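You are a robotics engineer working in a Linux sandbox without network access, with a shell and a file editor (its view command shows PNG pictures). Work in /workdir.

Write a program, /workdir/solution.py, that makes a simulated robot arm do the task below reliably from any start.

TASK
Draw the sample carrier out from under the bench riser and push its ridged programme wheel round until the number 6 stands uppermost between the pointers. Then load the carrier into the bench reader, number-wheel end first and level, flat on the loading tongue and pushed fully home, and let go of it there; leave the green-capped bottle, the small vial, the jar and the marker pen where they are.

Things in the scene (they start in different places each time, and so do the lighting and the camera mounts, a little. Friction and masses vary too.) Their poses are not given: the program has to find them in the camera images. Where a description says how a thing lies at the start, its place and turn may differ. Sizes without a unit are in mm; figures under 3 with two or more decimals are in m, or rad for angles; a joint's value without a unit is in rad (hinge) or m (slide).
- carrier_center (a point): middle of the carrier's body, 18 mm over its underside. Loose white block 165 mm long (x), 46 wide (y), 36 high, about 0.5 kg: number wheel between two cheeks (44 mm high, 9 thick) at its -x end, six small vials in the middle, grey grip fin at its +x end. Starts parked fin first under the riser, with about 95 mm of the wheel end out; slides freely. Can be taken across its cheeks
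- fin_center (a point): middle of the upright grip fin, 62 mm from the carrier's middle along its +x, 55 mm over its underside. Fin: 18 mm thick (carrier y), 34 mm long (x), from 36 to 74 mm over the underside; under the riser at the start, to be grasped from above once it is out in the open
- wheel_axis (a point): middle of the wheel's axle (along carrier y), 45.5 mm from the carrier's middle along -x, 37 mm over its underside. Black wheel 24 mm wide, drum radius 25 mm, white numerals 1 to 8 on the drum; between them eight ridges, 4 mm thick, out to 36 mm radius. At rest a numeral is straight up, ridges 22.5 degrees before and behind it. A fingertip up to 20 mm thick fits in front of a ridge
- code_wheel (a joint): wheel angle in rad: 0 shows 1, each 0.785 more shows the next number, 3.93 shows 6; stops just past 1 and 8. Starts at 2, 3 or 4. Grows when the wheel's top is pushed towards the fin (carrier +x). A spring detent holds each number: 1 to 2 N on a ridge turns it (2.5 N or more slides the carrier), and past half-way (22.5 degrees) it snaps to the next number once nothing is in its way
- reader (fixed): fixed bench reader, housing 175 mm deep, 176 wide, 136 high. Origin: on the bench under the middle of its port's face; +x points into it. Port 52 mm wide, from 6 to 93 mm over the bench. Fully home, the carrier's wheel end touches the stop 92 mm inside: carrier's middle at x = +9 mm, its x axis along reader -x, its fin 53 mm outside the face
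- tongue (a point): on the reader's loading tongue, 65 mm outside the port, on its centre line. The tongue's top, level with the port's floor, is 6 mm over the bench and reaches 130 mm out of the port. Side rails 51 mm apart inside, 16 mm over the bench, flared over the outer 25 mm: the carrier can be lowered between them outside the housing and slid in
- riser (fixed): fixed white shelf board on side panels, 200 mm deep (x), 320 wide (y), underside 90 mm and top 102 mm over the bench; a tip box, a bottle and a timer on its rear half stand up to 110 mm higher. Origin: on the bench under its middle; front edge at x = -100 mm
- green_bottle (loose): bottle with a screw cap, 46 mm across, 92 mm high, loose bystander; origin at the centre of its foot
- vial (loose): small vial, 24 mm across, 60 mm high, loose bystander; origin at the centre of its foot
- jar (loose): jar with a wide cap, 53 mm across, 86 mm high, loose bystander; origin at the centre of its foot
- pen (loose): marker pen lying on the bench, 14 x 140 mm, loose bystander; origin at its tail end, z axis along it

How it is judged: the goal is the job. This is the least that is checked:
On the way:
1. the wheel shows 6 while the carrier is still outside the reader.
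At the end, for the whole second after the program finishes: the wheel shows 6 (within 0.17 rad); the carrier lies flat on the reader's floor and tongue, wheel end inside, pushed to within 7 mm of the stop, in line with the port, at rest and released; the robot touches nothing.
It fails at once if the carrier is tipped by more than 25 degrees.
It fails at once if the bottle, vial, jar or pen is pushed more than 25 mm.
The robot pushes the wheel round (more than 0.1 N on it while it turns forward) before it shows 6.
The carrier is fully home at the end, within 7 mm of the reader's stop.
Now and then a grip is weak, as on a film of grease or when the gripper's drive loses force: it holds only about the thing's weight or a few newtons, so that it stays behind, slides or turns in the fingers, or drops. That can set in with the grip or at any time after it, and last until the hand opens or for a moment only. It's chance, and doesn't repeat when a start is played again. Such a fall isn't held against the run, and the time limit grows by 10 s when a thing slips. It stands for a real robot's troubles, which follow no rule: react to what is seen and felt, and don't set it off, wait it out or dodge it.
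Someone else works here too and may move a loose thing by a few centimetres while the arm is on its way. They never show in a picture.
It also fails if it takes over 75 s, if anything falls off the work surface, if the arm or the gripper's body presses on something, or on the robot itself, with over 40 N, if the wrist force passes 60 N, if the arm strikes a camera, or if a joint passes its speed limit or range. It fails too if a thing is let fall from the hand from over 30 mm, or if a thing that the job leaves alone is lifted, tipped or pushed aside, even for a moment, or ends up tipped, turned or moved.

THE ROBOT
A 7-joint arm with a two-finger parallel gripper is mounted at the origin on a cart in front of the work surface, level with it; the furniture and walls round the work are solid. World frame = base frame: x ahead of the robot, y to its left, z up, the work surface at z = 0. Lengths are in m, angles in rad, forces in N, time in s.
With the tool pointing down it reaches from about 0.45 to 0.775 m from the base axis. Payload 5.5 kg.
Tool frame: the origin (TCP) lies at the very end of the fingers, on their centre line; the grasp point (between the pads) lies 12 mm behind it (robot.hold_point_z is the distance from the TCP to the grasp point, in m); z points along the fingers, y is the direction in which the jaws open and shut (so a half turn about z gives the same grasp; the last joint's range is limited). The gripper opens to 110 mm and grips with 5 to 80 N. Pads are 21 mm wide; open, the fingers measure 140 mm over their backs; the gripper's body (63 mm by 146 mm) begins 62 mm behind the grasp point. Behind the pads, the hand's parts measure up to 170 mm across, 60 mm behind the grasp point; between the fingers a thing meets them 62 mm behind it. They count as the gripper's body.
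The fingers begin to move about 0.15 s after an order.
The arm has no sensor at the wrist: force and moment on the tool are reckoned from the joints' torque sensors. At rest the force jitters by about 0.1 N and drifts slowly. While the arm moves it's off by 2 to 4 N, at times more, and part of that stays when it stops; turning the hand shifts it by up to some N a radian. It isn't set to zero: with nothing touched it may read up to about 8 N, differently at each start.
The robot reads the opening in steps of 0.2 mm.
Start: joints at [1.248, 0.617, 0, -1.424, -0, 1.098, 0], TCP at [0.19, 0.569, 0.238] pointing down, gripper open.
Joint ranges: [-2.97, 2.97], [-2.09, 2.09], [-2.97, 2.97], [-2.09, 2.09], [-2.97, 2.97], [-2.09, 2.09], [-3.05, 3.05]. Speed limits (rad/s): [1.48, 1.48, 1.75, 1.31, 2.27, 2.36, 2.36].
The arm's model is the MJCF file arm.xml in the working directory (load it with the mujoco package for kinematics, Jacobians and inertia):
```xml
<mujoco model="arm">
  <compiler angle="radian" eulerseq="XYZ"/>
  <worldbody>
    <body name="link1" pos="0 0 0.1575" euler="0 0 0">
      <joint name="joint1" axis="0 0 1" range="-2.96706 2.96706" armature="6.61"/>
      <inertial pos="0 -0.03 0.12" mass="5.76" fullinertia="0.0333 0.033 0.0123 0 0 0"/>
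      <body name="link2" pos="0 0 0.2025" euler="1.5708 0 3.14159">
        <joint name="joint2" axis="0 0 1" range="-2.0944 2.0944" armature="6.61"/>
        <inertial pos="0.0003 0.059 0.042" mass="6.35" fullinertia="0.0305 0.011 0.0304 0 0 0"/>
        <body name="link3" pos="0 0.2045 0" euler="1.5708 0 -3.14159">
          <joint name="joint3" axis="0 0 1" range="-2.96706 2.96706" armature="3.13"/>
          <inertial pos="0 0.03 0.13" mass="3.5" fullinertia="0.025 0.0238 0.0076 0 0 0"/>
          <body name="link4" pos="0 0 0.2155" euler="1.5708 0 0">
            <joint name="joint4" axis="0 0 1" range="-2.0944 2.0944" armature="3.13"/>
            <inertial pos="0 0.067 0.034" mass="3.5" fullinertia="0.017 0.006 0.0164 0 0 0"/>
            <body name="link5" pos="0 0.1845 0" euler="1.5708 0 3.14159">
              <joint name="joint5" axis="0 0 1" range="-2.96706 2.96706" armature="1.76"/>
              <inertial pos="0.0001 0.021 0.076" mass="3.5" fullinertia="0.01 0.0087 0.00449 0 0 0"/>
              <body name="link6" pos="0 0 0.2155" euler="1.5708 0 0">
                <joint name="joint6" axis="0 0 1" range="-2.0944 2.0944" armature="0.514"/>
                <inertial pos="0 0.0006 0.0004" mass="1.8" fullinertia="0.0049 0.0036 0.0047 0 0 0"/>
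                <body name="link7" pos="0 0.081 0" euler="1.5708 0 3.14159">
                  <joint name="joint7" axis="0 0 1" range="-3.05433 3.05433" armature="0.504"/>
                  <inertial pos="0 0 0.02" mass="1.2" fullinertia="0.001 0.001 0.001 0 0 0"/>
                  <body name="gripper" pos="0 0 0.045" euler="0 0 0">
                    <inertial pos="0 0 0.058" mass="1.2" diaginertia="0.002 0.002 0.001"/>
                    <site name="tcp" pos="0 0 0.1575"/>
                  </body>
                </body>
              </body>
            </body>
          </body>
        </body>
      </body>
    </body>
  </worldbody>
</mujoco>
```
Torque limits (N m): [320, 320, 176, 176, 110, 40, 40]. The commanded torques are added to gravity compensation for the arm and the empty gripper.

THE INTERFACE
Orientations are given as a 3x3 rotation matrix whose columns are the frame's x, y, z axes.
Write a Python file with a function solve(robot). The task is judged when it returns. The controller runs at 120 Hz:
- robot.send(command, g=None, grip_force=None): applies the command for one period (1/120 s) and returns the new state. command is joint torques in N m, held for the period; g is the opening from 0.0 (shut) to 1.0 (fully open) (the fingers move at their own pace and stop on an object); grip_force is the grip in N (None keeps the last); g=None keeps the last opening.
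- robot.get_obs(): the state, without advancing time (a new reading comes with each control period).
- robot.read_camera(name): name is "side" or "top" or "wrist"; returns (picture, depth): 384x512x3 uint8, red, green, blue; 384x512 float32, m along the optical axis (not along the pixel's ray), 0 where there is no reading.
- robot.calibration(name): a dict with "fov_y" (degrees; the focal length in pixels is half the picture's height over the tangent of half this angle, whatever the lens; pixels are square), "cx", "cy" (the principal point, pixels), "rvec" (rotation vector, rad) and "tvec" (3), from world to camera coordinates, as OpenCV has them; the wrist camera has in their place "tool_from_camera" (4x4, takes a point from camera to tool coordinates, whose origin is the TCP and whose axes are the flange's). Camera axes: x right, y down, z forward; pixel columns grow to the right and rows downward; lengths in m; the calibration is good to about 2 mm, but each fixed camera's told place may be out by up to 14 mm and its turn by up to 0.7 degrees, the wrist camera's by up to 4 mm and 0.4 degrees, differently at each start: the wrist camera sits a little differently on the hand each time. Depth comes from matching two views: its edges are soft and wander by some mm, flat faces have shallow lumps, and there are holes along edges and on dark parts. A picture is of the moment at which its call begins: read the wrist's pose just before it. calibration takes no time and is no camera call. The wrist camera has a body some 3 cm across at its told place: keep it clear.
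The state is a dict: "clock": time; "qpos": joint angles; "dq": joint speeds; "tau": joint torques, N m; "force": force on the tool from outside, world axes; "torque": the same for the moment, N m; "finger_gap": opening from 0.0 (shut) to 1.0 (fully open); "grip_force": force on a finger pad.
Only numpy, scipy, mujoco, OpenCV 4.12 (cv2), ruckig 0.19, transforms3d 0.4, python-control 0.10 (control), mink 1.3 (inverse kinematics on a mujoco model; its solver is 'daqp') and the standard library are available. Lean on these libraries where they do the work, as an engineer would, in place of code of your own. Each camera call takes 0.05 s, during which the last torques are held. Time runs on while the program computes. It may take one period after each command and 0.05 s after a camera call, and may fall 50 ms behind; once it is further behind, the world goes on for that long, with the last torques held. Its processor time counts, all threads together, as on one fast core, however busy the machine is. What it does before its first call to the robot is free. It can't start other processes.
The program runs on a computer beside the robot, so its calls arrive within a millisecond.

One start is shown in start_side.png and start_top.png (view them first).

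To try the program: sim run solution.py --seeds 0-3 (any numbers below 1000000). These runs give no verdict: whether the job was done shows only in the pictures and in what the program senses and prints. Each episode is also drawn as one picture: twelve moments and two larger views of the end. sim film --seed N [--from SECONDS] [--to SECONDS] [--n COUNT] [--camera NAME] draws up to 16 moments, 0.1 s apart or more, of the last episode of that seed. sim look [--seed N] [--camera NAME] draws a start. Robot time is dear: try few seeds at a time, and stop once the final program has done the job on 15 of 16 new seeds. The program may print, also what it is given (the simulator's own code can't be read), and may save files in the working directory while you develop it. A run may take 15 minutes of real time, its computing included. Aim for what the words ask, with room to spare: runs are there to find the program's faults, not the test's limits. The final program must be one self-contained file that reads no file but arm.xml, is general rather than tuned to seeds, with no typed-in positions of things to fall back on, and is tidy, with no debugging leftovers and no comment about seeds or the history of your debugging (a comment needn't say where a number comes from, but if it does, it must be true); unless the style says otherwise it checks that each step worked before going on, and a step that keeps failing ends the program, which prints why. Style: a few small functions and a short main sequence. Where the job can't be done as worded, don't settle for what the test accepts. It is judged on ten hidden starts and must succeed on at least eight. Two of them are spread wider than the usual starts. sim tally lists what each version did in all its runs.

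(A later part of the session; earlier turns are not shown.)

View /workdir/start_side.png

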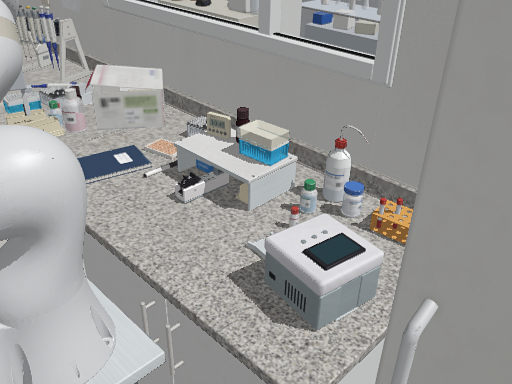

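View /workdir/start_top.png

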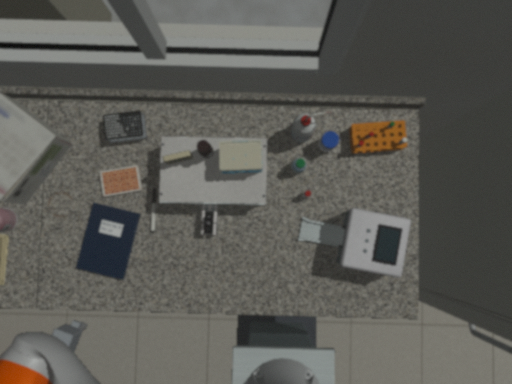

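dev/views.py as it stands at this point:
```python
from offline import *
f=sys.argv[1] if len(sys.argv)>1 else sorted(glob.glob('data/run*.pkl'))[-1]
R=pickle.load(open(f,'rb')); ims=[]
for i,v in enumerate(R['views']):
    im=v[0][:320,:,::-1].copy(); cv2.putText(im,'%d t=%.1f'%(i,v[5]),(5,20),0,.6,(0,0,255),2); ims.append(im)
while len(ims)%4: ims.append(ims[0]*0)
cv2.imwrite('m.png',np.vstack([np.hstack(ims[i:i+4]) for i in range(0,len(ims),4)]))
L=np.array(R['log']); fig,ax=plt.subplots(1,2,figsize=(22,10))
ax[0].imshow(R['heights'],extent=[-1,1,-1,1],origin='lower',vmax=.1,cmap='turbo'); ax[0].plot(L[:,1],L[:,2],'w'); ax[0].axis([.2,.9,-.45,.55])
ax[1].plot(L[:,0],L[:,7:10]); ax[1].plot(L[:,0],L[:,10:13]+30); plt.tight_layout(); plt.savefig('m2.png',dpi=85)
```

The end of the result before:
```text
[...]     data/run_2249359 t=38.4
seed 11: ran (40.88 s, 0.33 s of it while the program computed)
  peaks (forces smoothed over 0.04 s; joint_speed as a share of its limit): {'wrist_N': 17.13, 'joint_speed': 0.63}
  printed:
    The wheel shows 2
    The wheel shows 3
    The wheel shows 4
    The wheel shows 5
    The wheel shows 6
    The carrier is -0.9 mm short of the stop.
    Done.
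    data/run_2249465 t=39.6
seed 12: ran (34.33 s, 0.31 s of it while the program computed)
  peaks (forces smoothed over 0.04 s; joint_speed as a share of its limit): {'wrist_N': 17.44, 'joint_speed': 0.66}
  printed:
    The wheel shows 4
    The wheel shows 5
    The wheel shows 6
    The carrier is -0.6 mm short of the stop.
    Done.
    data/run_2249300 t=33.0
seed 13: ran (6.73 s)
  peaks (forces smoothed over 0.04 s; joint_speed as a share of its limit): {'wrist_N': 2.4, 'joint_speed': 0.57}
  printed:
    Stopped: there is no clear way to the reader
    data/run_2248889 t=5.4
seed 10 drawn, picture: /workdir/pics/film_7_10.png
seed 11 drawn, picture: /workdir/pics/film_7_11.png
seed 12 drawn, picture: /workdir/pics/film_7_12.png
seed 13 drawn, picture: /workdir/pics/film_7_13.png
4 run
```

```bash
cd /workdir; cat data/run_2248889.txt data/run_2249359.txt; python dev/views.py data/run_2248889.pkl
```

View /workdir/m.png

View /workdir/m2.png

```text
 0.38 move [541.5  15.8 360.  180.    0.    0. ] True push max 9.5 end [ 2.3 -0.6  0.4] err [ 0.6 -0.4  0.1] gap 110.0 []
calib [ 0.2 -2.7 -1.6  0.1 -0.2 -0.1]
 2.97   fit v0 R [ 587.  -201.     0.   -98.7    0.     0. ] mis 0.0012755102040816326
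 3.33   fit v1 C [608.4 162.5   0.    7.1   0.    0. ] mis 0.011570247933884297
 3.33 move [ 548.8  155.1   85.  -172.9    0.     0. ] True push max 4.6 end [ 1.1  0.6 -1. ] err [ 0.2  0.2 -0.3] gap 68.0 []
 5.17   fit v2 C [608.8 163.8   0.    7.6   0.    0. ] mis 0.010676691729323309
>>> Stopped: there is no clear way to the reader
 0.38 move [501.6  80.6 360.  180.    0.    0. ] True push max 9.5 end [ 1.5 -0.5  0.4] err [ 0.5 -0.4  0.1] gap 110.0 []
calib [-2.   2.   2.6 -0.1 -0.   0.3]
 2.78   fit v0 R [ 544.5 -174.8    0.   -79.9    0.     0. ] mis 0.0031631269769543608
 3.14   fit v1 C [587.6 245.    0.    5.8   0.    0. ] mis 0.010135135135135136
 3.15 move [ 527.9  238.9   85.  -174.2    0.     0. ] True push max 5.6 end [ 1.3  1.5 -1.3] err [ 0.3  0.3 -0.3] gap 68.0 []
 5.03   fit v2 C [587.5 246.3   0.    6.6   0.    0. ] mis 0.013355906696764485
 5.07 move [ 547.8  241.7   75.  -173.5    0.     0. ] True push max 3.1 end [ 2.4  0.8 -1. ] err [ 0.2  0.  -0.1] gap 68.0 []
 5.53 move [ 547.8  241.7   20.  -173.5    0.     0. ] True push max 2.6 end [ 0.5  0.4 -1.2] err [ 0.1  0.  -0.2] gap 68.0 []
 6.58   fit v3 C [587.1 246.5   0.    6.6   0.    0. ] mis 0.006188757091284167
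 7.18 move [ 444.5  229.9   20.  -173.5    0.     0. ] True push max 8.2 end [-4.1 -0.7  0.7] err [-1.  -0.2 -0.4] gap 45.6 [0.0, 0.0, 0.0, 0.0, 0.0]
 8.34 move [507.4  34.4  20.  -79.9   0.    0. ] True push max 8.8 end [-0.6 -5.9 -1.6] err [ 0.2 -1.3 -2.5] gap 45.6 [0.0, 0.0, 0.0, 0.0, 0.0, 0.0, 0.0, 0.0, 0.0]
10.89 move [507.3  35.8  85.  -80.2   0.    0. ] True push max 3.0 end [-0.8  0.2  1.4] err [-0.1 -0.1  0.3] gap 68.0 []
11.76   fit v5 C [500.7  74.8   0.   99.6   0.    0. ] mis 0.028050490883590462
11.77 move [513.6  -1.6  82.  -80.4   0.    0. ] True push max 2.3 end [ 0.4 -1.9 -0.4] err [ 0.  -0.2 -0. ] gap 0.5 []
12.53   fit v6 C [500.7  75.1   0.   99.6   0.    0. ] mis 0.016322733423545333
>>> The wheel shows 2
12.54 move [513.5  -0.4  78.  -80.4   0.    0. ] True push max 1.3 end [ 0.1  0.1 -0.7] err [ 0. -0. -0.] gap 0.5 []
12.81 move [513.3   0.6  63.5 -80.4   0.    0. ] True push max 2.0 end [ 0.5  0.1 -1.7] err [ 0.   0.  -0.1] gap 0.5 []
13.21 move [509.1  25.3  68.  -80.4   0.    0. ] True push max 3.4 end [ 0.   0.5 -0.2] err [-0.1  0.1 -0. ] gap 0.5 []
13.89 move [509.3  24.3  80.  -80.4   0.    0. ] True push max 2.0 end [-0.4 -0.2  1.7] err [-0.   0.   0.1] gap 0.5 []
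14.27 move [513.6  -1.3  82.  -80.4   0.    0. ] True push max 1.8 end [ 0.4 -1.5 -0.2] err [ 0.  -0.2  0. ] gap 0.5 []
14.97   fit v7 C [500.7  75.2   0.   99.7   0.    0. ] mis 0.014205986808726534
>>> The wheel shows 3
14.97 move [513.5  -0.2  78.  -80.3   0.    0. ] True push max 1.4 end [ 0.3  0.1 -1.4] err [ 0. -0. -0.] gap 0.5 []
15.24 move [513.4   0.8  63.5 -80.3   0.    0. ] True push max 1.9 end [ 0.6 -0.1 -1.4] err [ 0.   0.  -0.1] gap 0.5 []
15.64 move [509.2  25.4  68.  -80.3   0.    0. ] True push max 3.3 end [-0.4  0.7 -0. ] err [-0.   0.1 -0. ] gap 0.5 []
16.32 move [509.3  24.5  80.  -80.3   0.    0. ] True push max 2.0 end [-0.1 -0.6  1.5] err [-0.   0.   0.1] gap 0.5 []
16.70 move [513.7  -1.2  82.  -80.3   0.    0. ] True push max 2.1 end [ 0.3 -1.4 -0.1] err [ 0.  -0.2 -0. ] gap 0.5 []
17.40   fit v8 C [500.7  75.2   0.   99.6   0.    0. ] mis 0.01543183562111007
>>> The wheel shows 4
17.41 move [513.5  -0.3  78.  -80.4   0.    0. ] True push max 1.3 end [-0.   0.1 -0.9] err [ 0. -0. -0.] gap 0.5 []
17.68 move [513.3   0.7  63.5 -80.4   0.    0. ] True push max 2.1 end [ 0.6  0.5 -1.3] err [ 0.   0.  -0.1] gap 0.5 []
18.07 move [509.1  25.4  68.  -80.4   0.    0. ] True push max 3.4 end [-0.4  1.  -0.3] err [-0.   0.1 -0. ] gap 0.5 []
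18.76 move [509.3  24.4  80.  -80.4   0.    0. ] True push max 2.0 end [-0.8 -0.3  1.3] err [-0.   0.   0.1] gap 0.5 []
19.13 move [513.6  -1.2  82.  -80.4   0.    0. ] True push max 2.0 end [ 0.1 -1.2 -0. ] err [ 0.  -0.2  0. ] gap 0.5 []
19.83   fit v9 C [500.7  75.2   0.   99.7   0.    0. ] mis 0.014249363867684479
>>> The wheel shows 5
19.84 move [513.5  -0.2  78.  -80.3   0.    0. ] True push max 1.5 end [ 0.1  0.4 -1.3] err [-0. -0. -0.] gap 0.5 []
20.11 move [513.4   0.8  63.5 -80.3   0.    0. ] True push max 2.1 end [ 0.7 -0.  -1.2] err [ 0.   0.  -0.1] gap 0.5 []
20.51 move [509.2  25.4  68.  -80.3   0.    0. ] True push max 3.4 end [-0.2  0.1 -0.5] err [-0.   0.1 -0. ] gap 0.5 []
21.19 move [509.3  24.4  80.  -80.3   0.    0. ] True push max 1.9 end [-0.6 -0.2  1.4] err [-0.   0.   0.1] gap 0.5 []
21.57 move [513.7  -1.2  82.  -80.3   0.    0. ] True push max 1.7 end [ 0.4 -1.4  0.3] err [ 0.  -0.2  0. ] gap 0.5 []
22.27   fit v10 C [500.7  75.1   0.   99.7   0.    0. ] mis 0.015277542013240537
>>> The wheel shows 6
22.27 move [513.7  -1.2 130.  -80.3   0.    0. ] True push max 2.3 end [-0.9  0.3  1.9] err [-0.1 -0.   0.2] gap 0.5 []
22.87 move [518.3 -27.2 130.  100.1   0.    0. ] True push max 1.8 end [-0.1 -0.   0.5] err [0.1 0.1 0. ] gap 0.5 []
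25.64   fit v11 R [ 544.  -173.2    0.   -80.     0.     0. ] mis 0.0005174912026495549
25.65 move [490.8 133.3 105.   99.7   0.    0. ] True push max 5.0 end [-0.4  1.3 -0.4] err [-0.1  0.5 -0.1] gap 38.0 []
26.92   fit v12 C [499.9  75.3  -0.4  99.8   0.    0. ] mis 0.02049259187993073
26.93 move [489.9 133.5  41.6  99.8   0.    0. ] True push max 2.7 end [ 0.9 -0.3 -1.1] err [ 0.1  0.  -0.2] gap 38.0 []
28.02   fit v13 C [500.   75.4  -0.3  99.8  -0.   -0. ] mis 0.031584335807524955
28.83   fit v14 C [499.5  75.3  -0.2  99.7  -0.2   0.1] mis 0.01699594046008119
        in hand [59.1 -0.2 41.5  0.1  0.2 -0.1]
28.83 move [490.1 133.6  64.5  99.9   0.2  -0.1] True push max 7.5 end [-0.4 -0.   6.4] err [-0. -0.  1.] gap 17.7 [0.0, 0.0]
29.73   fit v15 C [500.1  75.6  21.9  99.9  -0.2  -0.2] mis 0.016047114761184353
        in hand [59.  -0.3 41.5 -0.   0.3  0.1]
29.73 move [490.2 133.5  64.5  99.8   0.3   0.1] True push max 6.0 end [0.2 0.2 5.5] err [-0.  -0.   0.9] gap 17.7 []
29.92 move [516.3 -14.1  64.5 100.    0.3   0.1] True push max 10.8 end [ 0.2 -0.8  5.5] err [ 0.1 -0.2  0.9] gap 17.7 [0.0, 0.0, 0.0, 0.0, 0.0, 0.0, 0.0]
31.64   fit v16 C [526.  -72.1  22.2 100.    0.1   0.2] mis 0.0150519978106185
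        in hand [58.9 -0.4 41.5 -0.1  0.3 -0. ]
31.64 move [516.4 -14.1  64.5  99.9   0.3  -0. ] True push max 6.5 end [-2.6 -2.8  5.2] err [-0.  -0.2  0.9] gap 17.7 [0.0]
31.90 move [516.4 -14.1  53.5  99.9   0.3  -0. ] True push max 6.2 end [ 0.1 -0.   5.3] err [-0.  -0.1  2.7] gap 17.7 [0.0, 0.0]
32.47 move [516.4 -14.1  47.5  99.9   0.3  -0. ] True push max 5.7 end [ 0.5  0.2 -0.8] err [ 0.  -0.1 -0. ] gap 17.7 []
33.30 move [ 534.9 -119.1   47.5   99.9    0.1    0.1] True push max 4.9 end [ 0.6 -1.9  0.3] err [ 0.6 -1.  -0. ] gap 17.7 [0.0, 0.0, 0.0, 0.0, 0.0, 0.0, 0.0]
35.02 move [ 537.9 -135.8   47.5   99.9    0.1    0.1] False push max 17.5 end [  3.  -14.1  -0.7] err [ 1.3 -5.4 -0.1] gap 17.7 []
36.43 move [ 535.3 -123.9  130.    99.9    0.     0. ] True push max 3.1 end [-0.9  0.1  1.2] err [-0.2  0.   0.3] gap 38.0 []
37.16 move [518.  -25.4 130.  100.    0.    0. ] True push max 3.9 end [-0.6  1.6  0.1] err [-0.2  0.4  0.1] gap 38.0 []
38.17   fit v18 C [ 545.1 -182.7    6.6   99.8    1.3    0.1] mis 0.009007121910347717
>>> The carrier is -0.5 mm short of the stop.
>>> Done.
```

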